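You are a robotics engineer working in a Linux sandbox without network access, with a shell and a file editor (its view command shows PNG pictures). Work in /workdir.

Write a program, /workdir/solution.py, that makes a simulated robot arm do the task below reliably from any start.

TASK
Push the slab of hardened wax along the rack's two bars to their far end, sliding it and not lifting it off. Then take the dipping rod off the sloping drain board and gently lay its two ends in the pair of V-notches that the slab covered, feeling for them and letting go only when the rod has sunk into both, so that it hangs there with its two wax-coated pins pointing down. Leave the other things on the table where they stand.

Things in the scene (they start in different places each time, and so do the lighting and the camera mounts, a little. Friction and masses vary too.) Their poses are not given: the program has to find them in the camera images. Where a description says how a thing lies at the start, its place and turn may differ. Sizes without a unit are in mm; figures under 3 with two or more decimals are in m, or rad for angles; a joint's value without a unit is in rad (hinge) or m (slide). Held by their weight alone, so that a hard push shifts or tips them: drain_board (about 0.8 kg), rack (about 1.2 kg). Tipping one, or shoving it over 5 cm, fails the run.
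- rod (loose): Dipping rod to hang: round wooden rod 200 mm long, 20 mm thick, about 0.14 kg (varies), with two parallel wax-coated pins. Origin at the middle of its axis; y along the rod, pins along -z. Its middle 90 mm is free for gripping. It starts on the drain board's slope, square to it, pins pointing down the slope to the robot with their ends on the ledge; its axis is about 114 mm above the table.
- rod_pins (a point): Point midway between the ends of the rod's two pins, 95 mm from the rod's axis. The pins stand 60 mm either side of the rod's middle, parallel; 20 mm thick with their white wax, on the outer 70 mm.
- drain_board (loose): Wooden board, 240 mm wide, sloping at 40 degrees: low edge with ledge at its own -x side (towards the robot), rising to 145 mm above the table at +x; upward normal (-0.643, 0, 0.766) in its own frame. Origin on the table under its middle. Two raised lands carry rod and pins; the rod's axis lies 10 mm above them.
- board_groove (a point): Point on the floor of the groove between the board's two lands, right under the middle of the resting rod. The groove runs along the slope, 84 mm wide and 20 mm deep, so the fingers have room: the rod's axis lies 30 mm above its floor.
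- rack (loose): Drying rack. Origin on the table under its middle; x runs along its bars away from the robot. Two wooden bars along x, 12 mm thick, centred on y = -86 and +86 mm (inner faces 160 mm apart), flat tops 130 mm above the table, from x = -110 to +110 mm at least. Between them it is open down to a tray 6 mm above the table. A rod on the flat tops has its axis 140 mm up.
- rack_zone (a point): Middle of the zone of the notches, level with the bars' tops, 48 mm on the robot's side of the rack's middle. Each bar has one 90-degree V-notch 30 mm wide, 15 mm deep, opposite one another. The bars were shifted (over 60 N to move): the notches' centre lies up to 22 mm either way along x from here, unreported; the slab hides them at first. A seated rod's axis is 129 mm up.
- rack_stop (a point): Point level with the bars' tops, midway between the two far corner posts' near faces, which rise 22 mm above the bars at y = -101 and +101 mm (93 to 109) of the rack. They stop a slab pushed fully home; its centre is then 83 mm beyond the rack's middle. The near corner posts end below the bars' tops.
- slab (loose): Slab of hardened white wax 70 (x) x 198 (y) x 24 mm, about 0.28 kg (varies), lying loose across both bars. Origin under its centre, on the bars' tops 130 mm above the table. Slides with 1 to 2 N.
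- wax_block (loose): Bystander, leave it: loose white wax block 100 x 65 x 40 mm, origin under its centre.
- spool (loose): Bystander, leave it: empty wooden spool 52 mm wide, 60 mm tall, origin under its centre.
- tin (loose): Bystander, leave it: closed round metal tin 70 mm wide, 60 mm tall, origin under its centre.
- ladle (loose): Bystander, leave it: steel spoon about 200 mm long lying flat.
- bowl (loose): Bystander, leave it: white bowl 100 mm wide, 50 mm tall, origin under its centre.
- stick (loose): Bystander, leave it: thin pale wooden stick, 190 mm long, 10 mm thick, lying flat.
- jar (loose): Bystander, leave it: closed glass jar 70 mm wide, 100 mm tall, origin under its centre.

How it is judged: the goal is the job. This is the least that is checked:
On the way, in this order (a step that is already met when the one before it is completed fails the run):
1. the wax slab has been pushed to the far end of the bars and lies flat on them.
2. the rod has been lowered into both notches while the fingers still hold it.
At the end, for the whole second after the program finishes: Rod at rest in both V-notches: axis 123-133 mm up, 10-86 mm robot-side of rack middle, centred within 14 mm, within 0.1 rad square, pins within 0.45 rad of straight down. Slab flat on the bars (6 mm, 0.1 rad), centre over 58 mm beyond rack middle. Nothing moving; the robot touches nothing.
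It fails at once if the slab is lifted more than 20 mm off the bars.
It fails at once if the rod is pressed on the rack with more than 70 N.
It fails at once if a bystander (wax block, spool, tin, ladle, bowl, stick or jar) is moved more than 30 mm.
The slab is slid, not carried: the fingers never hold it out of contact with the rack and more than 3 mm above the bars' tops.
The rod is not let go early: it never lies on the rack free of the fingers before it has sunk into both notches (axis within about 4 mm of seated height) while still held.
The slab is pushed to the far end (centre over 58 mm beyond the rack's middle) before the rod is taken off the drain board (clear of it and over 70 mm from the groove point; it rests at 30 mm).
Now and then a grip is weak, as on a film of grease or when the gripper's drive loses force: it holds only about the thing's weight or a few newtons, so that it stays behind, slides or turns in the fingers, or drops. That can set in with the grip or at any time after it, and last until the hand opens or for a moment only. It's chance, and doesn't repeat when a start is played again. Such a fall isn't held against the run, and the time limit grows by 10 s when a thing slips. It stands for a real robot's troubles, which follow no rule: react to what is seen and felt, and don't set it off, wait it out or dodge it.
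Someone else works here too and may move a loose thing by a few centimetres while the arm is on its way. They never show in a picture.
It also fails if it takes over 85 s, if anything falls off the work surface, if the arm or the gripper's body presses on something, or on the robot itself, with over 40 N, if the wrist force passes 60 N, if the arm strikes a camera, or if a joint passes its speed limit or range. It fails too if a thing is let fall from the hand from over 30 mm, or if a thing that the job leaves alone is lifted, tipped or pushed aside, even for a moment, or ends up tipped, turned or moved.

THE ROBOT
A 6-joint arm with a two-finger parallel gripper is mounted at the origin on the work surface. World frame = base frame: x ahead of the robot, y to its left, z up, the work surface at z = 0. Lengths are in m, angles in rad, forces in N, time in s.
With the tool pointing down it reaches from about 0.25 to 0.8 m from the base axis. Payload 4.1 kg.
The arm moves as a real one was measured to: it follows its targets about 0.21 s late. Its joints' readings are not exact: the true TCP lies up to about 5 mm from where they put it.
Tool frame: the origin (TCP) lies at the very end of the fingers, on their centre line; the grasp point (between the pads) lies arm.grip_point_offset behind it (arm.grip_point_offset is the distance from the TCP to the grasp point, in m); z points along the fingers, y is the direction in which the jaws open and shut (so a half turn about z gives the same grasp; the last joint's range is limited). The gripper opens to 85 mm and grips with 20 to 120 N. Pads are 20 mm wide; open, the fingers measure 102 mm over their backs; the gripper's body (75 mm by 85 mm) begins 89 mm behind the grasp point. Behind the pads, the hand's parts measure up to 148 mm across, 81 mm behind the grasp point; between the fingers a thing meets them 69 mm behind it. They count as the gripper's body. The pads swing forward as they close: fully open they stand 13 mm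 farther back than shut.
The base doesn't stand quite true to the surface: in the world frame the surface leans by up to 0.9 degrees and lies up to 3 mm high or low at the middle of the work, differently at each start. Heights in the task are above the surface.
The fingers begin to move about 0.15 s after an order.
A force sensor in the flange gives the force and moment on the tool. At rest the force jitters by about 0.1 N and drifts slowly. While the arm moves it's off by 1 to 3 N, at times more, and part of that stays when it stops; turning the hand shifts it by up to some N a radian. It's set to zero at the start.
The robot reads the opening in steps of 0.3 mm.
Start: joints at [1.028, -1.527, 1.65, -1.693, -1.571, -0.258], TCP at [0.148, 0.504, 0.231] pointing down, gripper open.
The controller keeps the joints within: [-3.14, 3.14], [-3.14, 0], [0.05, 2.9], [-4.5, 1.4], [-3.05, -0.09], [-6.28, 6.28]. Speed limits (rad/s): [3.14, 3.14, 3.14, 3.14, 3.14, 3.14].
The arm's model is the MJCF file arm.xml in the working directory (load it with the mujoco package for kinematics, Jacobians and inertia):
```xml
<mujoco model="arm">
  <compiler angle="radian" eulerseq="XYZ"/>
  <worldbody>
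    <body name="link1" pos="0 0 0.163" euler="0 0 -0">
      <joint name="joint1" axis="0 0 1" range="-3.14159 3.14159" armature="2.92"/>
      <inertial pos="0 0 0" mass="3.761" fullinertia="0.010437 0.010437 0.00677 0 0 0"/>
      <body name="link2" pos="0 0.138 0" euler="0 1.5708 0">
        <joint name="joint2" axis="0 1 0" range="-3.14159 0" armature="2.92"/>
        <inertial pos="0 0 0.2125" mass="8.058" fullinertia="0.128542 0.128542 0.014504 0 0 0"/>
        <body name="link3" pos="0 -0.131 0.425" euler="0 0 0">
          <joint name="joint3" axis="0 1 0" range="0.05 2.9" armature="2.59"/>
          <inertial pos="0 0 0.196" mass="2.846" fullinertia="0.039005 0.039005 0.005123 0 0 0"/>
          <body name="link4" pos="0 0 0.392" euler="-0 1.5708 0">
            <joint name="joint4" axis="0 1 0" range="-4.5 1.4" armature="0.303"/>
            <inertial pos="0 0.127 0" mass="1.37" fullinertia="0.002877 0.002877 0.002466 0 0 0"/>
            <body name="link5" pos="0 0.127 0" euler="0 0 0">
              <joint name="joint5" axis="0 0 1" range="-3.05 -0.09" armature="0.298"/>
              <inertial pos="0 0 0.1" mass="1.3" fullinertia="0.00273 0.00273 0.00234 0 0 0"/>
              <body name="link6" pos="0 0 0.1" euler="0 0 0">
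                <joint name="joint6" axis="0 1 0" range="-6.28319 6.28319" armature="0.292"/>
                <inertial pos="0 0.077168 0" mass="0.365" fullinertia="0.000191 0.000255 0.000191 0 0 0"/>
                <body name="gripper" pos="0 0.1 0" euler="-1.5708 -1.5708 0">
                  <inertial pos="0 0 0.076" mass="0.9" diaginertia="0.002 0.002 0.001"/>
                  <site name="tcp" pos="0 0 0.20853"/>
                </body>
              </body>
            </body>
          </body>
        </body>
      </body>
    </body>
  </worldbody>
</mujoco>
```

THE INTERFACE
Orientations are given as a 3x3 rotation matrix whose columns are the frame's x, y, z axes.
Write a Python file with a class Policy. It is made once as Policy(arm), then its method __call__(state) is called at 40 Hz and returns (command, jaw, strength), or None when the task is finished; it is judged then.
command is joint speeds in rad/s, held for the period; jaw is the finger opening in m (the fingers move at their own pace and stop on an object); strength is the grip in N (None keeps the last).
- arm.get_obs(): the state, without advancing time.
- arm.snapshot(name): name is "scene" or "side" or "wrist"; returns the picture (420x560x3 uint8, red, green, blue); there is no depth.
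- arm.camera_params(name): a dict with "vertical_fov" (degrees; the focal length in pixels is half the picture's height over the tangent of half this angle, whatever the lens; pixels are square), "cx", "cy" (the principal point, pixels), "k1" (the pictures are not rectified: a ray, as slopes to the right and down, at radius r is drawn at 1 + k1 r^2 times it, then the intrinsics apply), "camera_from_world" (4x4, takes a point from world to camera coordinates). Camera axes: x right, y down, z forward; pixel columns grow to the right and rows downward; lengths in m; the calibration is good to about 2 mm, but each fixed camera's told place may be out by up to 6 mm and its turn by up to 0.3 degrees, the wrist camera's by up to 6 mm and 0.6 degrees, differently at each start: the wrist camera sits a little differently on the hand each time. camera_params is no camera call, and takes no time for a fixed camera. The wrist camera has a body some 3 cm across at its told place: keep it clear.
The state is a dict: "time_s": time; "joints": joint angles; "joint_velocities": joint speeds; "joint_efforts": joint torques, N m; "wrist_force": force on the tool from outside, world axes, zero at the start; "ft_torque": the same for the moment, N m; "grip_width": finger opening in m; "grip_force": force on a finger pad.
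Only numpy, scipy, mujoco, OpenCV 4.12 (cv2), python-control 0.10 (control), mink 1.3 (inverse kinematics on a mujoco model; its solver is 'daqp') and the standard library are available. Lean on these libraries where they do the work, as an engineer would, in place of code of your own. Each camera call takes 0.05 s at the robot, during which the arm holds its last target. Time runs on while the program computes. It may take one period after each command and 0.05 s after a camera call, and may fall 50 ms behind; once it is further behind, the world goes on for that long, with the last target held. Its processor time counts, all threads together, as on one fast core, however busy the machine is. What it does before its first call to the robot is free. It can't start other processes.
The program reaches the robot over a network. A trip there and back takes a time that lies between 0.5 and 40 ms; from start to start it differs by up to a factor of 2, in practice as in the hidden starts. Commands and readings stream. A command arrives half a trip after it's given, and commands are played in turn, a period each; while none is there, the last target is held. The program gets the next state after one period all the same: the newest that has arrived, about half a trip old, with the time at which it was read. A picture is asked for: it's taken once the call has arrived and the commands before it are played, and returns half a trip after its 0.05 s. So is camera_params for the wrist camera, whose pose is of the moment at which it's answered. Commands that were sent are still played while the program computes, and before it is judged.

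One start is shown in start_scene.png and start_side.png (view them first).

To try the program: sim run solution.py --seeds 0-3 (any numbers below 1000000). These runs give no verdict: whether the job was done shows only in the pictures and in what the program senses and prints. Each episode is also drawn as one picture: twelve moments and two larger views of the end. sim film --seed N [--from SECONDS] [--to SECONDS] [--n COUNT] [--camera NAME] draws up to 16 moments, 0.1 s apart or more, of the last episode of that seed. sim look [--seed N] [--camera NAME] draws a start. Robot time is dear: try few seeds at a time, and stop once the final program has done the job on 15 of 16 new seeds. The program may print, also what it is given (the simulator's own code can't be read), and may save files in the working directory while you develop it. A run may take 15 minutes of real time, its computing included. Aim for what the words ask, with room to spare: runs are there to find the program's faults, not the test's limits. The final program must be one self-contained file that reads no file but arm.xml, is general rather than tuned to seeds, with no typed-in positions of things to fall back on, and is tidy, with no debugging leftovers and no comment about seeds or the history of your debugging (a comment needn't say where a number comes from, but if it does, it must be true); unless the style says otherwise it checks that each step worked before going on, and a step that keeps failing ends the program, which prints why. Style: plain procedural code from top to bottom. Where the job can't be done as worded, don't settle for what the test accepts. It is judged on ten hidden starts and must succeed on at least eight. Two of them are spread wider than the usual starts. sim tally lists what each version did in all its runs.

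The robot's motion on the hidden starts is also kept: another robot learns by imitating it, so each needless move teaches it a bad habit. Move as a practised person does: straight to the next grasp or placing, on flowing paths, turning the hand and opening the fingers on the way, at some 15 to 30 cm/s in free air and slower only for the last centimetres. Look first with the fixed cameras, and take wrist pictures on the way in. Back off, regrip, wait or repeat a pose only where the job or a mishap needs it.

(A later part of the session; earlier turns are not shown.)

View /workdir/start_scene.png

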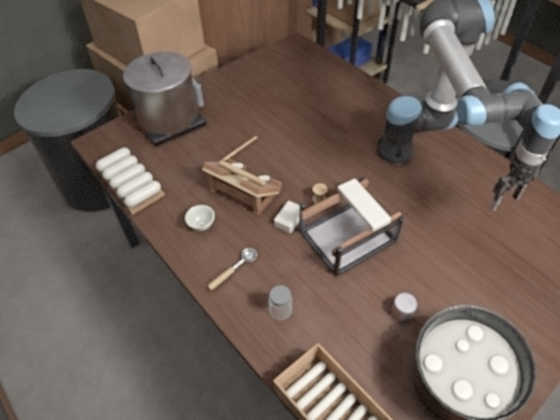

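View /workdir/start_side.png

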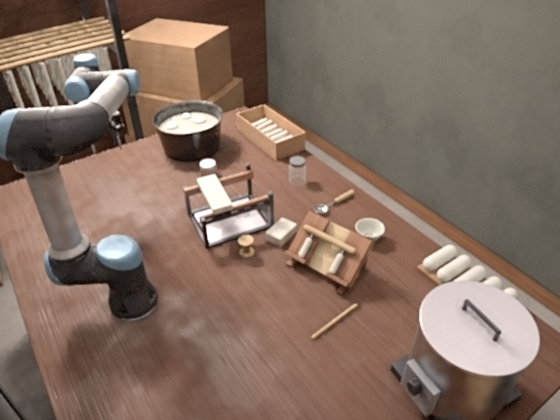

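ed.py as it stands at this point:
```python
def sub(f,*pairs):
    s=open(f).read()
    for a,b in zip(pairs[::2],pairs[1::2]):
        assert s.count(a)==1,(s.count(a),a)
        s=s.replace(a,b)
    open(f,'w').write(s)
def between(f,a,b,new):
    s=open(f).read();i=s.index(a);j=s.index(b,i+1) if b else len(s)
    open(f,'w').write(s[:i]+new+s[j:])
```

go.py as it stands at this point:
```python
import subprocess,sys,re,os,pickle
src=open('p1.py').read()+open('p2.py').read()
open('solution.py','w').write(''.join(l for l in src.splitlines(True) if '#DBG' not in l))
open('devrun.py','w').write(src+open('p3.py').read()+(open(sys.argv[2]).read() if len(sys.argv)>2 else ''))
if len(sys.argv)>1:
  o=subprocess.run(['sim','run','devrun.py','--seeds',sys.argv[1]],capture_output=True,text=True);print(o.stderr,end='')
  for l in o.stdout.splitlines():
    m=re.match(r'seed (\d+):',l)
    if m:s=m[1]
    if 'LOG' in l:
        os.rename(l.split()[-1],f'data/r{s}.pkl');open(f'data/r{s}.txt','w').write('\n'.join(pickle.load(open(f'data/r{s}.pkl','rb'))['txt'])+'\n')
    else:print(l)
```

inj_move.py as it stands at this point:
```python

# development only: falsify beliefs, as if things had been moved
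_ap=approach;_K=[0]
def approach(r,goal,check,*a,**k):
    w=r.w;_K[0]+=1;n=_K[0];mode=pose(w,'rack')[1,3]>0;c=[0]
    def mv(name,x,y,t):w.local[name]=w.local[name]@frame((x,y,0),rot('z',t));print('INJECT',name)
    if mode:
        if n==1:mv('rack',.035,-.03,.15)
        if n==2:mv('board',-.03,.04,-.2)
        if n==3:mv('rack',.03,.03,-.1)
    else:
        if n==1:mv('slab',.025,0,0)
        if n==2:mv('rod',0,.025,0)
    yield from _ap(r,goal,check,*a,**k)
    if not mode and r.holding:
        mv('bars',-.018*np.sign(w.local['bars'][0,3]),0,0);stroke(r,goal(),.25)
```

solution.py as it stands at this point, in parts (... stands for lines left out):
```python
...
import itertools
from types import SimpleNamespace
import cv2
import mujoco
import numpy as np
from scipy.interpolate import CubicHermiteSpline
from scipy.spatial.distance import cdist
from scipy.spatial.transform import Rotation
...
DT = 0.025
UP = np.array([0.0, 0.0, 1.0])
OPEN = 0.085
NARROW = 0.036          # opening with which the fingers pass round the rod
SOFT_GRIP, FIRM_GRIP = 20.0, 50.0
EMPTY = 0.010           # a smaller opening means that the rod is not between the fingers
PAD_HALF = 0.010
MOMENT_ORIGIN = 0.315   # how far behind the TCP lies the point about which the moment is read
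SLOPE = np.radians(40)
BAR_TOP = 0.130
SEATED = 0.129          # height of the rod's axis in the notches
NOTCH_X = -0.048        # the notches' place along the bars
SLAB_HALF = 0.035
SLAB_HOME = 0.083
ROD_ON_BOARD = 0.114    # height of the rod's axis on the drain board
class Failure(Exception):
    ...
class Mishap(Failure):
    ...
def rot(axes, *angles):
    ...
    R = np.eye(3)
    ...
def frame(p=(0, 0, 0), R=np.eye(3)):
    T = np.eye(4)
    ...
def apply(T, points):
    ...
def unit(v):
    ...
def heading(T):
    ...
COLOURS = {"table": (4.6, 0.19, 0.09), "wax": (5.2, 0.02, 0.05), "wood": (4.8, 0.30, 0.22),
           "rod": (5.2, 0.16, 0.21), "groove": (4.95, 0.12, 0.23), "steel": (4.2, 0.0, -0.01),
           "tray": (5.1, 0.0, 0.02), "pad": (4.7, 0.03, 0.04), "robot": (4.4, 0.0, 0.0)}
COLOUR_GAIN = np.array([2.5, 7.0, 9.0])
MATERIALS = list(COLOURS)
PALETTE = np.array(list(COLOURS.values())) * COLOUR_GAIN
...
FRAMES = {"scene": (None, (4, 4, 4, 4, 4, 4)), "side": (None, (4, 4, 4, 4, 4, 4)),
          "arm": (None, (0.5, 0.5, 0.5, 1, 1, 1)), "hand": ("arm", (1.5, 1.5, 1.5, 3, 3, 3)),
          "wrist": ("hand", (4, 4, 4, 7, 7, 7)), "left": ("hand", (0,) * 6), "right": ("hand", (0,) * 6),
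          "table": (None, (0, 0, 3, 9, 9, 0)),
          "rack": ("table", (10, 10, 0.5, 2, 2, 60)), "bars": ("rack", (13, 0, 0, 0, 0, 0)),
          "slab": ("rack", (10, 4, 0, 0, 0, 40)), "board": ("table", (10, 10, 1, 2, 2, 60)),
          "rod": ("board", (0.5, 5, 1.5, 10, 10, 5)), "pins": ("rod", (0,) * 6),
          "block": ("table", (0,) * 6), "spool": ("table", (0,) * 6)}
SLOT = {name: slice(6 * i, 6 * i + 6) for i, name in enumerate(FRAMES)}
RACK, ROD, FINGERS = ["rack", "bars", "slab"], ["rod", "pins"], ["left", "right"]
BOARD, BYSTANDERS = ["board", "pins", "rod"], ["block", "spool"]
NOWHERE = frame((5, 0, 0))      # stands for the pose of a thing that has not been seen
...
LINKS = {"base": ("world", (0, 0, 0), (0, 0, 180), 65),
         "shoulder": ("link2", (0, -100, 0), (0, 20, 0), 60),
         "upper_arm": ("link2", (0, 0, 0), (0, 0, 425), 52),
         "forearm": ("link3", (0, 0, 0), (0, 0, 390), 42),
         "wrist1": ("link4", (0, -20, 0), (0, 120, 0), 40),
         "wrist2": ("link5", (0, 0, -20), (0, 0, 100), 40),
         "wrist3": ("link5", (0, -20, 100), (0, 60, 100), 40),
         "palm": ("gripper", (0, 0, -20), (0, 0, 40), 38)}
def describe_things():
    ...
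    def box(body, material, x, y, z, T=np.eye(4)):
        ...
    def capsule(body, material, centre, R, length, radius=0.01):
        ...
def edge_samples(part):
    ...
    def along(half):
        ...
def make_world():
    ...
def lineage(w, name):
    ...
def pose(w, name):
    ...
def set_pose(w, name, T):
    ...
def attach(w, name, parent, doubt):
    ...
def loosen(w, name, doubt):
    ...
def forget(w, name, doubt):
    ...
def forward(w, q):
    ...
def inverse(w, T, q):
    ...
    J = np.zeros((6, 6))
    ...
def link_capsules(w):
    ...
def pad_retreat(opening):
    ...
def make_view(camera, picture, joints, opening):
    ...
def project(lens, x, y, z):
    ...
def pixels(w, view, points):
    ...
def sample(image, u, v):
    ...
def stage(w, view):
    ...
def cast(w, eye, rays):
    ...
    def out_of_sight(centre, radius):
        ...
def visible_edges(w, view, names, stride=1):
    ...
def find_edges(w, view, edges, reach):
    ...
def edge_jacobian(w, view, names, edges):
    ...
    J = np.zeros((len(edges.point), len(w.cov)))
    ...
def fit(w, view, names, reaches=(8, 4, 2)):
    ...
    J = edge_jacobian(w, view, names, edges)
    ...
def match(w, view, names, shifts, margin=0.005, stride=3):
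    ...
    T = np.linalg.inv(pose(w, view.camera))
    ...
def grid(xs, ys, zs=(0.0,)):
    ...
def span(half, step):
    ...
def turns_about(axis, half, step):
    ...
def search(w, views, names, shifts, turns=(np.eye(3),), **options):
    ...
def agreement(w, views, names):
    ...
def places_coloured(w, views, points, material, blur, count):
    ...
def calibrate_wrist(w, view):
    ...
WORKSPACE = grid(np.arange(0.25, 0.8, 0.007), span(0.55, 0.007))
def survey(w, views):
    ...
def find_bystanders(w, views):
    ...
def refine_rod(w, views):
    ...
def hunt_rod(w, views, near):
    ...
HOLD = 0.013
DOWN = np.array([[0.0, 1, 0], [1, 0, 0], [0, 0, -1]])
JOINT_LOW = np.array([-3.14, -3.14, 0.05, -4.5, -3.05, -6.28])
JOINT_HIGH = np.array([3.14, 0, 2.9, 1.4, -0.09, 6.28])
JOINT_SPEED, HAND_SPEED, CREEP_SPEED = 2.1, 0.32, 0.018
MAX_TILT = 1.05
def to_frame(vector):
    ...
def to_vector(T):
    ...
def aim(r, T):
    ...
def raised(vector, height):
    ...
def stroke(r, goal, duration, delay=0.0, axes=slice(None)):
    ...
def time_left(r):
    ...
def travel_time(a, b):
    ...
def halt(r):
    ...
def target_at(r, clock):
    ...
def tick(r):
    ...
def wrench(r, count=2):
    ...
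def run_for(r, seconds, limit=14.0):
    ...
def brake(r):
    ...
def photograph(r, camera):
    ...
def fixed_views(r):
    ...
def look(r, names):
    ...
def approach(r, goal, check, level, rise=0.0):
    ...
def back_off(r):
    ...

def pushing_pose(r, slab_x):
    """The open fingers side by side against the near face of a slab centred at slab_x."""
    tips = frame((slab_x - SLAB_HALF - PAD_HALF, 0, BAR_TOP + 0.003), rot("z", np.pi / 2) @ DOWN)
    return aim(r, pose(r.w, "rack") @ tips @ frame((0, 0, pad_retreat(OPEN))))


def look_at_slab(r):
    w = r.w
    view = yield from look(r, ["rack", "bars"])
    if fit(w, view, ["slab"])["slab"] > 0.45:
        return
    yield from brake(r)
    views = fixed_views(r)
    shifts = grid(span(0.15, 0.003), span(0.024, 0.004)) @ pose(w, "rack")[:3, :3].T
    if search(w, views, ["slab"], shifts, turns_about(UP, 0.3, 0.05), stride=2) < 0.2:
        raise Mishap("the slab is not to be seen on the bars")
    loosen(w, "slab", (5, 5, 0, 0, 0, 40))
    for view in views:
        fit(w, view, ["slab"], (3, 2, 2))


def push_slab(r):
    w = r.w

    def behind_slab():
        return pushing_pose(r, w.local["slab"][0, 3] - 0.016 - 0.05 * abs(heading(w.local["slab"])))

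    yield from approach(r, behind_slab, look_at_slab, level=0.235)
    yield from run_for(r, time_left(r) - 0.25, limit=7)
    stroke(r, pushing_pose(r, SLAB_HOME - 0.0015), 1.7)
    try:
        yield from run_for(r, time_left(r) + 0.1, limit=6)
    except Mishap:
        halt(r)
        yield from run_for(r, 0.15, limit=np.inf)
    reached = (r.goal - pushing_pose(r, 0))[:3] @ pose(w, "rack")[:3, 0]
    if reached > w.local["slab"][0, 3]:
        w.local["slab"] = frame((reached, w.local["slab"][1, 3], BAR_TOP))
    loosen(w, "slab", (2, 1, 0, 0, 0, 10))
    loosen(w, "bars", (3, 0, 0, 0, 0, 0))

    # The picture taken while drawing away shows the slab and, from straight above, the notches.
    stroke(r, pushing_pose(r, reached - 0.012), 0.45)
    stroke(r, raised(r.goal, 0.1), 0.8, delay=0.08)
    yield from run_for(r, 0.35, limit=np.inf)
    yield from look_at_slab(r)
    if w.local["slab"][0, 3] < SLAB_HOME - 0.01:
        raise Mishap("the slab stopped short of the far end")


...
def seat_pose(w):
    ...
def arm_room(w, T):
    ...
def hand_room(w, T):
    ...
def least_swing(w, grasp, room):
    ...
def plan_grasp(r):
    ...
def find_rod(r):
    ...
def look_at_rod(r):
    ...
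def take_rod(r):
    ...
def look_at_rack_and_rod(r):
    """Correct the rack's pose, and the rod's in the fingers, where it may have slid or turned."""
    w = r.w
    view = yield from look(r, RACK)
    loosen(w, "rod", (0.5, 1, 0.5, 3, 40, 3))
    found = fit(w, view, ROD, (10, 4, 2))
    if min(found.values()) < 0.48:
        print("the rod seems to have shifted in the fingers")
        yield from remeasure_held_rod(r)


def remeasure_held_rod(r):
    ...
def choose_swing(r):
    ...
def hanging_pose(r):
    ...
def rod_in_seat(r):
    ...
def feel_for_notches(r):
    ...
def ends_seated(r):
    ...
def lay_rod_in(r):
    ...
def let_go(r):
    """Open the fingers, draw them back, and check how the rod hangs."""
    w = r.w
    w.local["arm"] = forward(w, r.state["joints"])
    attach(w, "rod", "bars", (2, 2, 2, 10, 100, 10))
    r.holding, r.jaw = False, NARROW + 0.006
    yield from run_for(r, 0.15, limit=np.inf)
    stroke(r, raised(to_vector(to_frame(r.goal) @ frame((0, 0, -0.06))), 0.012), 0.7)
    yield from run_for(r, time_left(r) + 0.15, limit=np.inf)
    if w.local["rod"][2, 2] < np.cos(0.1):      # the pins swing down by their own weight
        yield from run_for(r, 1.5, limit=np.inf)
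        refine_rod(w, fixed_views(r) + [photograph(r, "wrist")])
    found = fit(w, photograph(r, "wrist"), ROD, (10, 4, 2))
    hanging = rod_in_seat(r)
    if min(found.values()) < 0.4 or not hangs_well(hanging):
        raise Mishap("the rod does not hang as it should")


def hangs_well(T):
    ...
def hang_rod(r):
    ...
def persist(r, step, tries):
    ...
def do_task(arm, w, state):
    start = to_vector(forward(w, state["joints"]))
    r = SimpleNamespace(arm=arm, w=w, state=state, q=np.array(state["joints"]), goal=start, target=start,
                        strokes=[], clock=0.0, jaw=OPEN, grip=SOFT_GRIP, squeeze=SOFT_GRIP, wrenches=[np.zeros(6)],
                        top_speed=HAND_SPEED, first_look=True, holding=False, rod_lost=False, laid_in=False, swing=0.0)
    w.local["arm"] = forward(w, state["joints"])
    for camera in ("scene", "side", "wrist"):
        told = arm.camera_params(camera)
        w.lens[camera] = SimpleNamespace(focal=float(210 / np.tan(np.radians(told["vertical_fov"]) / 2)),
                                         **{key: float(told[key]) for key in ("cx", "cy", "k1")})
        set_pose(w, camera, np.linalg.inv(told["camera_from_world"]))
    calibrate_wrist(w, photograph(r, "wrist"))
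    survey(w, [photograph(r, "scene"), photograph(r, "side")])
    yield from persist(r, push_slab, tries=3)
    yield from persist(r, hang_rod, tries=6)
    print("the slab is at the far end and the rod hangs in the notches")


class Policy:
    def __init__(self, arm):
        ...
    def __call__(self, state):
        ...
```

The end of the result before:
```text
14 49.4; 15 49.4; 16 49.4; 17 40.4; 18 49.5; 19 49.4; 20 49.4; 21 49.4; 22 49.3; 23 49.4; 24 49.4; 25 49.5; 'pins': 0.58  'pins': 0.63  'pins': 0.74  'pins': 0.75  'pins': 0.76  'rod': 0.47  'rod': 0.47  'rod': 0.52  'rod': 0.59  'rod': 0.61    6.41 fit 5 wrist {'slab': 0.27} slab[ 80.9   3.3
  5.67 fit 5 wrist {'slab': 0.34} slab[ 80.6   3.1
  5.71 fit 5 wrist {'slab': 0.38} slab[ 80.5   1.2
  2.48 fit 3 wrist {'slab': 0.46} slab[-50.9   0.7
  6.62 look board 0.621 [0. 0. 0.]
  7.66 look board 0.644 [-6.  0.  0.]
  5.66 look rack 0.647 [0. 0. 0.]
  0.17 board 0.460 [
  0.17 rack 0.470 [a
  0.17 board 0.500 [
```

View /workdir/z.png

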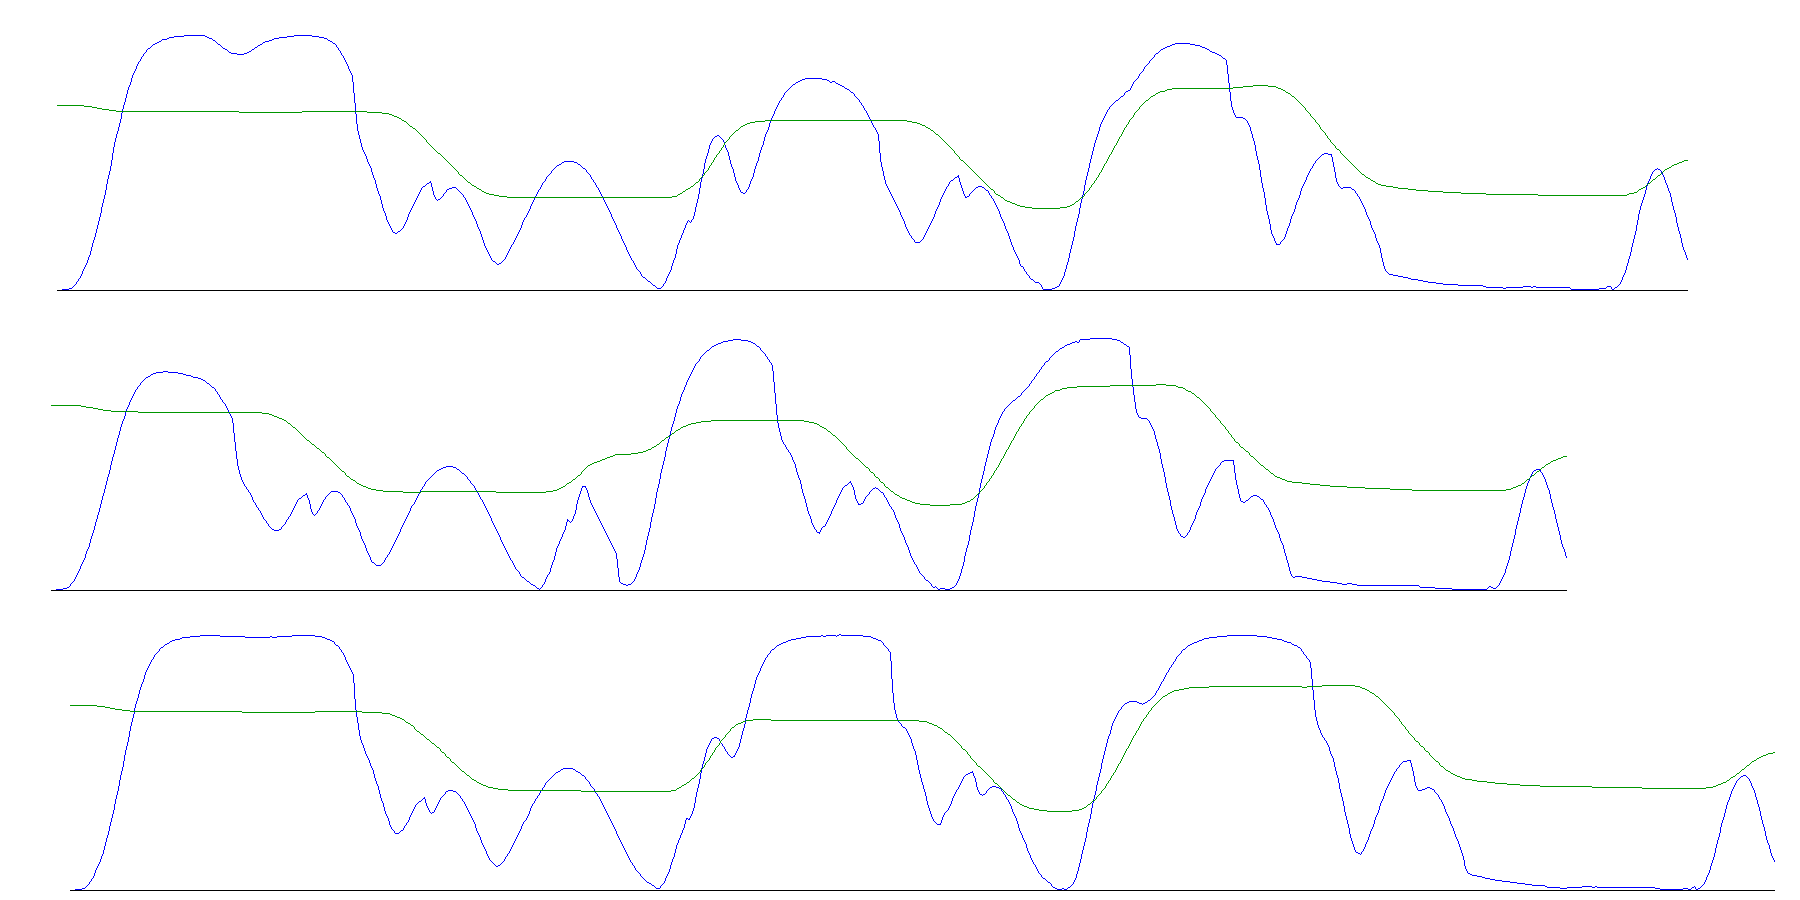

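```bash
cd /workdir; grep -h "{'slab'" data/r{6,8}.txt | cut -c1-70 | grep -E '^ +[23]\.'; grep "'rod': 0.4" data/r{14..25}.txt | cut -c1-90; python - <<'E'
from ed import *
sub('p2.py','def look_at_slab(r):\n','def look_at_slab(r, enough=0.38):\n    """Correct the poses of rack and slab; search for the slab if too small a share of its edges is found."""\n','["slab"] > 0.45','["slab"] > enough','    yield from look_at_slab(r)\n','    yield from look_at_slab(r, enough=0.15)\n',
'if min(found.values()) < 0.48:','if found["rod"] < 0.38 or found["pins"] < 0.48:','min(found.values()) < 0.4 or','min(found.values()) < 0.3 or',
'''    print("the slab is at the far end and the rod hangs in the notches")''','''    hanging = rod_in_seat(r)
    print(f"done: slab {w.local['slab'][0, 3] * 1000:.0f} mm beyond the rack's middle, "
          f"rod {(SEATED + hanging[2, 3]) * 1000:.0f} mm up and {abs(hanging[1, 3]) * 1000:.0f} mm off centre, "
          f"pins {np.arccos(min(1, hanging[2, 2])):.2f} rad from straight down")''')
sub('inj_move.py','if not mode and r.holding:','if not mode and r.holding and len(_K)==1:\n        _K.append(1)')
E
cat > inj_turn.py <<'E'

# development only: slacken the grip once, so that the rod turns, slides or stays behind
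_tick=tick;_I=dict(n=0,left=0,done=0)
def tick(r):
    if r.holding and not _I['done']:
        _I['n']+=1
        if _I['n']==1:_I['m']=int(abs(pose(r.w,'rack')[1,3])*25)%4
        m=_I['m'];h=rod_in_seat(r)[:3,3]
        if (m==0 and _I['n']==2) or (m==1 and _I['n']==30) or (m>=2 and np.linalg.norm(h)<.03):
            _I.update(left=(20,3,8,8)[m],done=1,w=(.023,.0195,.023,.023)[m]);print('INJECT slack',m)
    j=r.jaw
    if _I['left']:_I['left']-=1;r.jaw=_I['w']
    try:yield from _tick(r)
    finally:r.jaw=j
E
python go.py 6,8 inj_move.py | grep -v drawn; python go.py 3,10,4,7 inj_turn.py | grep -v drawn; sed -n '/^# -* moving/,$p' solution.py
```

```text
  3.04 fit 3 wrist {'slab': 0.0} slab[-28.6   1.5 130.    0.9] hand [-
  3.38 fit 4 scene {'slab': 0.76} slab[-54.9   1.7 130.    1.3] hand [
  3.38 fit 5 side {'slab': 0.98} slab[-54.1   2.  130.    1.3] hand [-
  3.19 fit 3 wrist {'slab': 0.05} slab[-29.4  -0.9 130.    1.2] hand [
  3.52 fit 4 scene {'slab': 0.66} slab[-52.9  -2.6 130.   -1.3] hand [
  3.52 fit 5 side {'slab': 0.91} slab[-52.  -2. 130.  -1.] hand [-0.  
data/r15.txt:  0.17 fit 2 side {'board': 0.75, 'pins': 0.84, 'rod': 0.48} board[515.  294.
data/r16.txt: 13.12 fit 9 wrist {'rod': 0.47, 'pins': 1.0} rod[   0.1   -0.5  -12.3   89.9
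data/r18.txt: 12.36 fit 11 wrist {'rod': 0.47, 'pins': 0.97} rod[   0.3   -0.4  -12.3   73
seed 6: ran (43.17 s, 1.32 s of it while the program computed)
  peaks (forces smoothed over 0.04 s; joint_speed as a share of its limit): {'wrist_N': 24.63, 'joint_speed': 0.62}
  printed:
    INJECT slab
    INJECT rod
    found the board 1 mm away
    INJECT bars
    hang_rod: the rod does not lie in both notches
    done: slab 83 mm beyond the rack's middle, rod 130 mm up and 1 mm off centre, pins 0.00 rad from straight down
seed 8: ran (20.86 s, 0.53 s of it while the program computed)
  peaks (forces smoothed over 0.04 s; joint_speed as a share of its limit): {'wrist_N': 14.32, 'joint_speed': 0.63}
  printed:
    INJECT slab
    INJECT rod
    INJECT bars
    done: slab 81 mm beyond the rack's middle, rod 130 mm up and 0 mm off centre, pins 0.00 rad from straight down
2 run
seed 3: ran (16.83 s, 0.32 s of it while the program computed)
  peaks (forces smoothed over 0.04 s; joint_speed as a share of its limit): {'wrist_N': 9.82, 'joint_speed': 0.61}
  printed:
    INJECT slack 1
    done: slab 82 mm beyond the rack's middle, rod 129 mm up and 1 mm off centre, pins 0.00 rad from straight down
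seed 10: ran (26.42 s, 3.37 s of it while the program computed)
  peaks (forces smoothed over 0.04 s; joint_speed as a share of its limit): {'wrist_N': 9.15, 'joint_speed': 0.61}
  printed:
    INJECT slack 0
    hang_rod: the rod slipped out of the fingers
    done: slab 79 mm beyond the rack's middle, rod 130 mm up and 0 mm off centre, pins 0.01 rad from straight down
seed 4: ran (21.49 s, 1.51 s of it while the program computed)
  peaks (forces smoothed over 0.04 s; joint_speed as a share of its limit): {'wrist_N': 9.13, 'joint_speed': 0.59}
  printed:
    INJECT slack 2
    the rod seems to have shifted in the fingers
    done: slab 81 mm beyond the rack's middle, rod 129 mm up and 0 mm off centre, pins 0.13 rad from straight down
seed 7: ran (20.78 s, 1.57 s of it while the program computed)
  peaks (forces smoothed over 0.04 s; joint_speed as a share of its limit): {'wrist_N': 10.64, 'joint_speed': 0.62}
  printed:
    INJECT slack 3
    the rod seems to have shifted in the fingers
    done: slab 83 mm beyond the rack's middle, rod 131 mm up and 1 mm off centre, pins 0.13 rad from straight down
4 run
# ---------------------------------------------------------------- moving

# The hand is steered by a vector: the point HOLD behind the TCP, then yaw, tilt and lean.
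HOLD = 0.013
DOWN = np.array([[0.0, 1, 0], [1, 0, 0], [0, 0, -1]])
JOINT_LOW = np.array([-3.14, -3.14, 0.05, -4.5, -3.05, -6.28])
JOINT_HIGH = np.array([3.14, 0, 2.9, 1.4, -0.09, 6.28])
JOINT_SPEED, HAND_SPEED, CREEP_SPEED = 2.1, 0.32, 0.018
MAX_TILT = 1.05


def to_frame(vector):
    return frame(vector[:3], rot("zyx", *vector[3:]) @ DOWN) @ frame((0, 0, HOLD))


def to_vector(T):
    return np.r_[apply(T, (0, 0, -HOLD)), Rotation.from_matrix(T[:3, :3] @ DOWN).as_euler("ZYX")]


def aim(r, T):
    """The vector that brings the real hand to T."""
    return to_vector(T @ np.linalg.inv(r.w.local["hand"]))


def raised(vector, height):
    return vector + np.r_[0, 0, height, 0, 0, 0]


def stroke(r, goal, duration, delay=0.0, axes=slice(None)):
    """Add a minimum-jerk stroke that, on top of those under way, ends at the goal."""
    change = np.zeros(6)
    change[axes] = (goal - r.goal)[axes]
    r.goal = r.goal + change
    r.strokes.append((r.clock + delay, duration, change))


def time_left(r):
    return max([start + duration - r.clock for start, duration, _ in r.strokes], default=0.0)


def travel_time(a, b):
    return 0.5 + max(np.linalg.norm((b - a)[:3]) / 0.42, abs(b - a)[3:].max() / 1.3)


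def halt(r):
    """Drop the strokes and stay where the hand now is, which is short of its target."""
    r.strokes, r.goal = [], r.target
    stroke(r, to_vector(forward(r.w, r.state["joints"])), 0.15)


def target_at(r, clock):
    """The hand's vector and the joints that the strokes call for at this time."""
    target = r.goal.copy()
    for start, duration, change in r.strokes:
        u = min(1.0, max(0.0, (clock - start) / duration))
        target -= change * (1 - u ** 3 * (10 - 15 * u + 6 * u * u))
    q = inverse(r.w, to_frame(target), r.q)
    if q is None or (q < JOINT_LOW + 0.01).any() or (q > JOINT_HIGH - 0.01).any():
        raise Mishap("the path leaves the arm's reach")
    return target, q


def tick(r):
    """Send one command. The strokes' clock slows down as the hand or a joint nears its top speed."""
    target, q = target_at(r, r.clock + DT)
    haste = max(np.linalg.norm((target - r.target)[:3]) / r.top_speed, abs(q - r.q).max() / JOINT_SPEED) / DT
    r.clock += DT / (1 + haste ** 6) ** (1 / 6)
    r.target, q = target_at(r, r.clock)
    r.strokes = [s for s in r.strokes if s[0] + s[1] > r.clock]
    speed = (q - r.q) / DT
    speed /= max(1.0, abs(speed).max() / (1.2 * JOINT_SPEED))
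    r.q = r.q + speed * DT
    r.squeeze = min(r.grip, r.squeeze + 60 * DT)
    r.state = yield speed, r.jaw, r.squeeze
    r.wrenches.append(np.r_[r.state["wrist_force"], r.state["ft_torque"]])
    if r.holding and r.state["grip_width"] < EMPTY:
        r.w.local["arm"], r.holding = forward(r.w, r.state["joints"]), False
        attach(r.w, "rod", "table", (0,) * 6)
        raise Mishap("the rod slipped out of the fingers")


def wrench(r, count=2):
    return np.mean(r.wrenches[-count:], axis=0)


def run_for(r, seconds, limit=14.0):
    """Let the strokes run. A sudden change of force by more than the limit is a mishap."""
    end = r.clock + seconds - DT / 2
    while r.clock < end:
        yield from tick(r)
        if np.linalg.norm((wrench(r) - np.median(r.wrenches[-40:], axis=0))[:3]) > limit:
            raise Mishap("the hand met something")


def brake(r):
    """Drop the strokes and come smoothly to rest."""
    before = r.target
    yield from tick(r)
    step, r.strokes, r.goal = r.target - before, [], r.target
    for share in (0.8, 0.6, 0.4, 0.2, 0, 0, 0, 0):
        r.goal = r.goal + share * step
        yield from tick(r)


def photograph(r, camera):
    """Take a picture, with the joints as they were when its exposure began."""
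    before, picture, after = r.state, r.arm.snapshot(camera), r.arm.get_obs()
    r.state, joints = after, after["joints"]
    if after["time_s"] > before["time_s"]:
        course = CubicHermiteSpline(*([s[key] for s in (before, after)]
                                      for key in ("time_s", "joints", "joint_velocities")))
        joints = course(after["time_s"] - 0.052)
    return make_view(camera, picture, joints, after["grip_width"])


def fixed_views(r):
    """Pictures from the fixed cameras, whose poses are brought into line with the rack as last seen."""
    views = [photograph(r, "scene"), photograph(r, "side")]
    for view in views:
        loosen(r.w, view.camera, (3, 3, 1, 0, 0, 0))
        fit(r.w, view, ["rack", "bars"], (4, 3, 2))
    return views


def look(r, names):
    """Correct the poses of a group of bodies from a wrist picture, following it if it has been moved."""
    w, view = r.w, photograph(r, "wrist")
    before = pose(w, names[0])
    shifts = grid(span(0.066, 0.006), span(0.066, 0.006))
    scores = match(w, view, names, shifts, stride=2) - 2 * np.linalg.norm(shifts, axis=1)
    shift = shifts[scores.argmax()]
    if scores.max() < 0.35 or np.linalg.norm(shift) > 0.018:
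        yield from brake(r)
        view, shift = photograph(r, "wrist"), 0
        views = [view, photograph(r, "scene"), photograph(r, "side")]
        search(w, views, names, grid(span(0.09, 0.008), span(0.09, 0.008)), turns_about(UP, 0.4, 0.08), margin=0.007)
        if search(w, [view], names, grid(span(0.015, 0.003), span(0.015, 0.003)), turns_about(UP, 0.06, 0.02)) < 0.25:
            set_pose(w, names[0], before)
            raise Mishap(f"the wrist camera does not show the {names[0]}")
        loosen(w, names[0], (0, 0, 0, 0, 0, 40))
        r.first_look = False
        print(f"found the {names[0]} {np.linalg.norm((pose(w, names[0]) - before)[:3, 3]) * 1000:.0f} mm away")
    search(w, [view], names, shift + grid(span(0.006, 0.001), span(0.006, 0.001)), margin=0.002, stride=2)
    doubt = 1 + 1000 * np.linalg.norm((pose(w, names[0]) - before)[:3, 3])
    if r.first_look:        # the offset is the fixed cameras' error, common to all that they have shown
        r.first_look = False
        for name in ("scene", "side", "board"):
            set_pose(w, name, pose(w, names[0]) @ np.linalg.inv(before) @ pose(w, name))
    loosen(w, names[0], (doubt, doubt, 1, 1, 1, 8))
    loosen(w, "hand", (0.3, 0.3, 0.3, 1, 1, 1))
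    yield from tick(r)
    fit(w, view, names, (6, 3, 2))
    yield from tick(r)
    return view


def approach(r, goal, check, level, rise=0.0):
    """Travel at the level and come down towards goal(), which check() corrects twice on the way in.

    Returns with the last stroke still under way. The hand only climbs for the first rise seconds.
    """
    for _ in range(3):
        over = np.r_[goal()[:2], level, goal()[3:]]
        duration = travel_time(np.r_[r.goal[:2], level, r.goal[3:]], over)
        stroke(r, over, 0.5 + 4 * abs(level - r.target[2]), axes=[2])
        stroke(r, over, duration, delay=rise)
        yield from run_for(r, rise, limit=25)
        yield from run_for(r, time_left(r) - 0.4)
        for last in (False, True):
            yield from check(r)
            change = abs(goal() - r.goal)
            if change[:2].max() > 0.018 or change[3:].max() > 0.12:
                yield from brake(r)
                break
            if last:
                stroke(r, goal(), max(0.4, change[2] * 20))
                return
            stroke(r, goal(), 0.9 + 3.5 * change[2], delay=0.1 if r.holding else 0, axes=[2])
            stroke(r, goal(), 0.5)
            while forward(r.w, r.state["joints"])[2, 3] > r.goal[2] + 0.065 and r.strokes:
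                yield from run_for(r, DT, limit=8)
        rise = 0.0
    raise Mishap("the goal keeps moving")


def back_off(r):
    """After a mishap, stop and rise clear of everything."""
    halt(r)
    r.top_speed = HAND_SPEED
    if not r.holding:
        r.jaw = max(r.jaw, NARROW)
    height = max(0.02, 0.25 - r.goal[2])
    stroke(r, raised(r.goal, height), 0.5 + 4 * height)
    yield from run_for(r, time_left(r) - 0.2, limit=np.inf)


# ---------------------------------------------------------------- pushing the slab

def pushing_pose(r, slab_x):
    """The open fingers side by side against the near face of a slab centred at slab_x."""
    tips = frame((slab_x - SLAB_HALF - PAD_HALF, 0, BAR_TOP + 0.003), rot("z", np.pi / 2) @ DOWN)
    return aim(r, pose(r.w, "rack") @ tips @ frame((0, 0, pad_retreat(OPEN))))


def look_at_slab(r, enough=0.38):
    """Correct the poses of rack and slab; search for the slab if too small a share of its edges is found."""
    w = r.w
    view = yield from look(r, ["rack", "bars"])
    if fit(w, view, ["slab"])["slab"] > enough:
        return
    yield from brake(r)
    views = fixed_views(r)
    shifts = grid(span(0.15, 0.003), span(0.024, 0.004)) @ pose(w, "rack")[:3, :3].T
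    if search(w, views, ["slab"], shifts, turns_about(UP, 0.3, 0.05), stride=2) < 0.2:
        raise Mishap("the slab is not to be seen on the bars")
    loosen(w, "slab", (5, 5, 0, 0, 0, 40))
    for view in views:
        fit(w, view, ["slab"], (3, 2, 2))


def push_slab(r):
    w = r.w

    def behind_slab():
        return pushing_pose(r, w.local["slab"][0, 3] - 0.016 - 0.05 * abs(heading(w.local["slab"])))

    yield from approach(r, behind_slab, look_at_slab, level=0.235)
    yield from run_for(r, time_left(r) - 0.25, limit=7)
    stroke(r, pushing_pose(r, SLAB_HOME - 0.0015), 1.7)
    try:
        yield from run_for(r, time_left(r) + 0.1, limit=6)
    except Mishap:
        halt(r)
        yield from run_for(r, 0.15, limit=np.inf)
    reached = (r.goal - pushing_pose(r, 0))[:3] @ pose(w, "rack")[:3, 0]
    if reached > w.local["slab"][0, 3]:
        w.local["slab"] = frame((reached, w.local["slab"][1, 3], BAR_TOP))
    loosen(w, "slab", (2, 1, 0, 0, 0, 10))
    loosen(w, "bars", (3, 0, 0, 0, 0, 0))

    # The picture taken while drawing away shows the slab and, from straight above, the notches.
    stroke(r, pushing_pose(r, reached - 0.012), 0.45)
    stroke(r, raised(r.goal, 0.1), 0.8, delay=0.08)
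    yield from run_for(r, 0.35, limit=np.inf)
    yield from look_at_slab(r, enough=0.15)
    if w.local["slab"][0, 3] < SLAB_HOME - 0.01:
        raise Mishap("the slab stopped short of the far end")


# ---------------------------------------------------------------- choosing how to hold the rod

def seat_pose(w):
    """The rod's pose when it hangs in the notches."""
    return pose(w, "bars") @ frame((NOTCH_X, 0, SEATED))


def arm_room(w, T):
    """The least gap between the arm's own parts with the hand at T; negative if T is out of reach."""
    goal = to_vector(T)
    bearing = np.arctan2(goal[1], goal[0]) - 0.3
    q = np.array([bearing, -1.6, 2.0, -1.97, -np.pi / 2, bearing - np.pi / 2 - goal[3]])
    for share in (0.5, 1):
        q = inverse(w, to_frame(goal * (1, 1, 1, 1, share, share)), q)
        if q is None or (q < JOINT_LOW + 0.1).any() or (q > JOINT_HIGH - (0.1, 0.1, 0.08, 0.1, 0.3, 0.1)).any():
            return -1.0
    links = {name: (np.linspace(a, b, 12), radius) for name, (a, b, radius) in link_capsules(w).items()}
    links["camera"] = (T @ w.local["wrist"])[None, :3, 3], 0.025
    pairs = [*itertools.product(("base", "shoulder", "upper_arm"), ("wrist1", "wrist2", "wrist3", "palm", "camera")),
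             ("base", "forearm"), ("forearm", "camera")]
    return min(cdist(links[a][0], links[b][0]).min() - links[a][1] - links[b][1] for a, b in pairs)


def hand_room(w, T):
    """The least gap between the hand at T, opened to pass round the rod, and the table or a thing on it."""
    bodies = {name: pose(w, name) for name in RACK + ["board"] + BYSTANDERS}
    camera = apply(w.local["wrist"], grid(*[span(0.02, 0.01)] * 3))
    points = apply(T, np.vstack([camera] + [outline + (0, side * NARROW / 2, -abs(side) * pad_retreat(NARROW))
                                            for side, outline in w.hand_outline.items()]))
    room = apply(np.linalg.inv(pose(w, "table")), points)[:, 2].min()
    for part in w.parts:
        if part.body in bodies and np.linalg.norm((bodies[part.body] - T)[:2, 3]) < 0.28:
            outside = (abs(apply(np.linalg.inv(bodies[part.body] @ part.T), points)) - part.size).clip(0)
            room = min(room, np.sqrt(np.einsum("ij,ij->i", outside, outside).min()))
    return room


def least_swing(w, grasp, room):
    """How far from straight down the pins must stay for the hand to fit, when laying the rod in with this grasp."""
    tilt = np.arctan2(grasp[0, 2], -grasp[2, 2])
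    for allowed in (min(max(tilt, -0.2), MAX_TILT), *(t for t in (0.85, 0.7, 0.5, 0.3) if t < tilt)):
        T = seat_pose(w) @ frame(R=rot("y", tilt - allowed)) @ grasp
        if arm_room(w, T) > room and hand_room(w, T) > 0.003:
            return tilt - allowed
    return None


def plan_grasp(r):
    """Choose the hand's pose in the rod's frame.

    The angle between fingers and pins becomes the hand's tilt at the rack, where a large tilt folds the
    arm up. So take the smallest angle that the fingers have room for, and lean along the rod if need be.
    """
    w, rod = r.w, pose(r.w, "rod")
    options = []
    for flip, angle, lean in itertools.product((0, np.pi), np.radians(range(-5, 140, 5)),
                                               np.radians((0, -12, 12, -22, 22, -30, 30))):
        R = rot("zyx", flip, -angle, lean)
        x_axis, _, z_axis = (rod[:3, :3] @ R).T
        if z_axis[2] > 0.7:
            turn = abs(np.arctan2(x_axis[1], x_axis[0]))
            cost = 2 * abs(x_axis[2] - 0.08) + abs(lean) + 0.1 * turn
            options += [(cost + 20 * abs(along) + 100 * (HOLD - depth), flip, angle, lean, along, depth)
                        for along in (0, -0.016, 0.016, -0.032, 0.032) for depth in (HOLD, 0.0075)]
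    best, swings = (np.inf,), {}
    for cost, flip, angle, lean, along, depth in sorted(options)[:1200]:
        if cost >= best[0]:
            break
        if r.strokes:
            yield from tick(r)
        flipped = frame(R=rot("z", flip))
        grasp = frame((0, along, 0), rot("yx", -angle, lean) @ DOWN) @ frame((0, 0, depth))
        T = rod @ flipped @ grasp
        room = hand_room(w, T)
        way_down = (frame(UP * height) @ T for height in ((0.015, 0.035, 0.06, 0.09, 0.12) if r.rod_lost else ()))
        if room > 0.0015 and all(hand_room(w, above) > 0.003 for above in way_down) and arm_room(w, T) > 0.02:
            if (angle, lean) not in swings:
                swings[angle, lean] = least_swing(w, grasp, room=0.045)
            if swings[angle, lean] is not None:
                needless_swing = max(0.0, swings[angle, lean] - max(0.0, angle - MAX_TILT))
                total = cost + 5 * needless_swing + 200 * max(0.0, 0.005 - room)
                best = min(best, (total, flipped, grasp), key=lambda option: option[0])
    if np.isinf(best[0]):
        raise Mishap("the fingers have no room to take the rod")
    w.local["rod"] = w.local["rod"] @ best[1]
    return best[2]


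# ---------------------------------------------------------------- taking the rod

def find_rod(r):
    """Find the rod anew after it was dropped, missed or left askew, with the hand turned down above it."""
    w = r.w
    near = pose(w, "rod")[:3, 3]
    above = np.r_[near[0], near[1] - 0.04, 0.3, 0, 0, 0]
    stroke(r, above, travel_time(r.goal, above))
    yield from run_for(r, time_left(r) + 0.2)
    views = [photograph(r, camera) for camera in ("scene", "side", "wrist")]
    attach(w, "rod", "table", (0,) * 6)
    for names in (RACK, ["board"]):
        before, score = w.local[names[0]], search(w, views[:2], names, np.zeros((1, 3)))
        shifts = grid(span(0.06, 0.004), span(0.06, 0.004))
        if search(w, views[:2], names, shifts, turns_about(UP, 0.2, 0.05)) < score + 0.08:
            w.local[names[0]] = before
        loosen(w, names[0], (2, 2, 0, 0, 0, 15))
    for view in views:
        if view.camera != "wrist":
            loosen(w, view.camera, (3, 3, 1, 0, 0, 0))
        fit(w, view, RACK + ["board"], (5, 3, 2))
    find_bystanders(w, views[:2])
    if refine_rod(w, views) < 0.6 and hunt_rod(w, views, near) < 0.3:
        set_pose(w, "rod", frame(near))
        raise Mishap("the rod is not to be seen")
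    forget(w, "rod", (5, 5, 5, 60, 100, 60))
    for view in views:
        fit(w, view, ROD, (5, 3, 2))


def look_at_rod(r):
    w = r.w
    view = (yield from look(r, BOARD)) if w.parent["rod"] == "board" else photograph(r, "wrist")
    search(w, [view], ROD, np.outer(span(0.04, 0.002), pose(w, "rod")[:3, 1]), margin=0.003, stride=1)
    loosen(w, "rod", (0.5, 3, 1, 5, 5, 5))
    found = fit(w, view, ROD, (8, 4, 2))
    if found["rod"] < 0.3 or found["rod"] + found["pins"] < 0.8:
        raise Mishap("the rod is not where it was")


def take_rod(r):
    w = r.w
    grasp = yield from plan_grasp(r)
    r.jaw, r.grip, r.rod_lost, r.laid_in = NARROW, SOFT_GRIP, True, False
    yield from approach(r, lambda: aim(r, pose(w, "rod") @ grasp), look_at_rod, level=0.225)
    r.top_speed = HAND_SPEED if w.parent["rod"] == "board" else CREEP_SPEED
    yield from run_for(r, time_left(r) - 0.05, limit=5)
    r.jaw, r.top_speed = 0.0, HAND_SPEED
    for _ in range(30):
        yield from tick(r)
        if r.state["grip_force"] > SOFT_GRIP / 2:
            break
    if not EMPTY < r.state["grip_width"] < 0.025:
        raise Mishap("the fingers did not close on the rod")
    w.local["arm"] = forward(w, r.state["joints"])
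    attach(w, "rod", "hand", (1, 1, 1, 8, 40, 8))
    w.local["rod"][1, 3], r.holding = 0, True


# ---------------------------------------------------------------- hanging the rod

def look_at_rack_and_rod(r):
    """Correct the rack's pose, and the rod's in the fingers, where it may have slid or turned."""
    w = r.w
    view = yield from look(r, RACK)
    loosen(w, "rod", (0.5, 1, 0.5, 3, 40, 3))
    found = fit(w, view, ROD, (10, 4, 2))
    if found["rod"] < 0.38 or found["pins"] < 0.48:
        print("the rod seems to have shifted in the fingers")
        yield from remeasure_held_rod(r)


def remeasure_held_rod(r):
    w = r.w
    yield from brake(r)
    views = fixed_views(r) + [photograph(r, "wrist")]
    stage(w, views[-1])
    axes = pose(w, "hand")[:3, :3]
    search(w, views, ["rod"], grid(span(0.04, 0.005), [0], span(0.024, 0.003)) @ axes.T,
           turns_about(axes[:, 1], 0.7, 0.07), stride=1)
    if refine_rod(w, views) < 0.25:
        raise Failure("the rod cannot be made out in the fingers")
    forget(w, "rod", (4, 4, 4, 50, 100, 50))
    for view in views:
        fit(w, view, ROD, (5, 3, 2))
    choose_swing(r)


def choose_swing(r):
    r.swing = least_swing(r.w, np.linalg.inv(r.w.local["rod"]), room=0.025)
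    if r.swing is None:
        raise Failure("the notches cannot be reached with the rod as it is held")


def hanging_pose(r):
    return aim(r, seat_pose(r.w) @ frame(R=rot("y", r.swing)) @ np.linalg.inv(r.w.local["rod"]))


def rod_in_seat(r):
    """The rod's present pose, relative to where it should hang."""
    r.w.local["arm"] = forward(r.w, r.state["joints"])
    return np.linalg.solve(seat_pose(r.w), pose(r.w, "rod"))


def feel_for_notches(r):
    """Lower the rod under a few newtons, giving way to the notches' flanks, until both its ends bear evenly.

    Returns whether it has sunk in.
    """
    w, axes = r.w, seat_pose(r.w)[:3, :3]
    r.strokes, r.goal = [], r.target
    touched = both_flanks = False
    flank = way = steady = 0
    for _ in range(round(12 / DT)):
        x, _, height = rod_in_seat(r)[:3, 3]
        if not touched:
            free = np.mean(r.wrenches[-11:-5], axis=0)
            touched = (wrench(r) - free)[2] > (1.2 if height < 0.005 else 2.5)
        load = (wrench(r) - free) * touched
        lever = pose(w, "rod")[:3, 3] - apply(pose(w, "hand"), (0, 0, -MOMENT_ORIGIN))
        force, moment = load[:3] @ axes, (load[3:] - np.cross(lever, load[:3])) @ axes

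        # At the bottom the sideways force vanishes, or turns round as the rod meets the other flank.
        if force[2] > 3:
            sideways = force[0] / force[2]
            both_flanks = both_flanks or sideways * flank < (0 if height < 0.004 else -0.9)
            if abs(sideways) > 0.25 and height < 0.008 and not flank:
                flank = way or np.sign(sideways)
            both_ends = abs(moment[[0, 2]]).max() < 0.055 * force[2]
            at_bottom = both_flanks or (height < 0.004 and abs(sideways) < 0.25)
            steady = steady + 1 if both_ends and at_bottom else 0
        if steady >= 4:
            w.local["bars"] = w.local["bars"] @ frame((x, 0, 0))
            return True
        if height < -0.005:     # the notches bear the rod, and it slides in the fingers
            return True

        slide = np.clip((0.0003 if both_flanks else 0.001) * force[0], -0.003, 0.003)
        roll, _, yaw = np.clip(0.15 * (moment - moment.clip(-0.17, 0.17)), -0.03, 0.03)
        if touched and height > 0.004 and abs(roll) < 0.01 and not both_flanks:
            # High on a flank or on the flat tops: search along the bars, within the notches' zone.
            in_zone = w.local["bars"][0, 3] + x
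            if force[2] > 2 and abs(force[0]) > (0.9 if way or height > 0.009 else 0.25) * force[2]:
                way = np.sign(force[0])
            elif not way or abs(in_zone) > 0.03:
                way = -np.sign(in_zone)
            slide = way * (0.01 if height > 0.009 else 0.005)
        r.goal = r.goal + DT * np.r_[axes @ (slide, 0.0003 * force[1], 0), yaw, 0, roll]

        # The target leads the hand: by its speed times the arm's lag when free, by the force's deflection in touch.
        lead = 0.0011 * max(1 - force[2] / 8, -0.5)
        lead += 0.12 * abs(slide) * (slide * force[0] > 0) if touched else 0.35 * max(0.0, height - 0.004)
        r.goal[2] = to_vector(w.local["arm"])[2] - lead
        yield from tick(r)
    return False


def ends_seated(r):
    ends = apply(rod_in_seat(r), [(0, -0.086, 0), (0, 0.086, 0)])
    return abs(ends[:, 0]).max() < 0.01 and ends[:, 2].max() < 0.004


def lay_rod_in(r):
    r.grip = FIRM_GRIP
    choose_swing(r)
    level = 0.265       # the hanging pins clear the slab and the posts
    rise = np.interp(level - r.goal[2], (0.03, 0.15, 0.26), (0, 0.45, 1.05))
    if np.linalg.norm(rod_in_seat(r)[:3, 3]) < 0.02 and rod_in_seat(r)[1, 1] > 0.98:
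        level, rise = r.goal[2] + 0.03, 0.3
    yield from approach(r, lambda: raised(hanging_pose(r), 0.008), look_at_rack_and_rod, level, rise)
    while r.strokes and rod_in_seat(r)[2, 3] > 0.018:
        yield from run_for(r, DT, limit=7)
    sunk = yield from feel_for_notches(r)
    halt(r)
    yield from look_at_rack_and_rod(r)
    if not (sunk and ends_seated(r)):
        yield from remeasure_held_rod(r)
        if not ends_seated(r):
            raise Mishap("the rod does not lie in both notches")


def let_go(r):
    """Open the fingers, draw them back, and check how the rod hangs."""
    w = r.w
    w.local["arm"] = forward(w, r.state["joints"])
    attach(w, "rod", "bars", (2, 2, 2, 10, 100, 10))
    r.holding, r.jaw = False, NARROW + 0.006
    yield from run_for(r, 0.15, limit=np.inf)
    stroke(r, raised(to_vector(to_frame(r.goal) @ frame((0, 0, -0.06))), 0.012), 0.7)
    yield from run_for(r, time_left(r) + 0.15, limit=np.inf)
    if w.local["rod"][2, 2] < np.cos(0.1):      # the pins swing down by their own weight
        yield from run_for(r, 1.5, limit=np.inf)
        refine_rod(w, fixed_views(r) + [photograph(r, "wrist")])
    found = fit(w, photograph(r, "wrist"), ROD, (10, 4, 2))
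    hanging = rod_in_seat(r)
    if min(found.values()) < 0.3 or not hangs_well(hanging):
        raise Mishap("the rod does not hang as it should")


def hangs_well(T):
    return (abs(T[:3, 3]) < (0.008, 0.01, 0.005)).all() and abs(T[1, 1]) > np.cos(0.05) and T[2, 2] > np.cos(0.2)


def hang_rod(r):
    if not r.holding:
        if r.rod_lost:
            yield from find_rod(r)
            if r.laid_in and hangs_well(rod_in_seat(r)):
                return
        yield from take_rod(r)
    yield from lay_rod_in(r)
    r.laid_in = True
    yield from let_go(r)


# ---------------------------------------------------------------- the job

def persist(r, step, tries):
    """Do the step, and after a mishap back off and do it again, unless the same one keeps happening."""
    mishaps = []
    for _ in range(tries):
        try:
            if mishaps:
                yield from back_off(r)
            yield from step(r)
            return
        except Mishap as mishap:
            print(f"{step.__name__}: {mishap}")
            mishaps.append(str(mishap))
        if mishaps[-3:].count(mishaps[-1]) == 3:
            break
    raise Failure(f"{step.__name__} failed {len(mishaps)} times, at last because {mishaps[-1]}")


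def do_task(arm, w, state):
    start = to_vector(forward(w, state["joints"]))
    r = SimpleNamespace(arm=arm, w=w, state=state, q=np.array(state["joints"]), goal=start, target=start,
                        strokes=[], clock=0.0, jaw=OPEN, grip=SOFT_GRIP, squeeze=SOFT_GRIP, wrenches=[np.zeros(6)],
                        top_speed=HAND_SPEED, first_look=True, holding=False, rod_lost=False, laid_in=False, swing=0.0)
    w.local["arm"] = forward(w, state["joints"])
    for camera in ("scene", "side", "wrist"):
        told = arm.camera_params(camera)
        w.lens[camera] = SimpleNamespace(focal=float(210 / np.tan(np.radians(told["vertical_fov"]) / 2)),
                                         **{key: float(told[key]) for key in ("cx", "cy", "k1")})
        set_pose(w, camera, np.linalg.inv(told["camera_from_world"]))
    calibrate_wrist(w, photograph(r, "wrist"))
    survey(w, [photograph(r, "scene"), photograph(r, "side")])
    yield from persist(r, push_slab, tries=3)
    yield from persist(r, hang_rod, tries=6)
    hanging = rod_in_seat(r)
    print(f"done: slab {w.local['slab'][0, 3] * 1000:.0f} mm beyond the rack's middle, "
          f"rod {(SEATED + hanging[2, 3]) * 1000:.0f} mm up and {abs(hanging[1, 3]) * 1000:.0f} mm off centre, "
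          f"pins {np.arccos(min(1, hanging[2, 2])):.2f} rad from straight down")


class Policy:
    def __init__(self, arm):
        self.arm, self.world, self.task = arm, make_world(), None

    def __call__(self, state):
        try:
            if self.task is None:
                self.task = do_task(self.arm, self.world, state)
                return next(self.task)
            return self.task.send(state)
        except StopIteration:
            return None
        except Failure as failure:
            print(f"giving up: {failure}")
            return None
```

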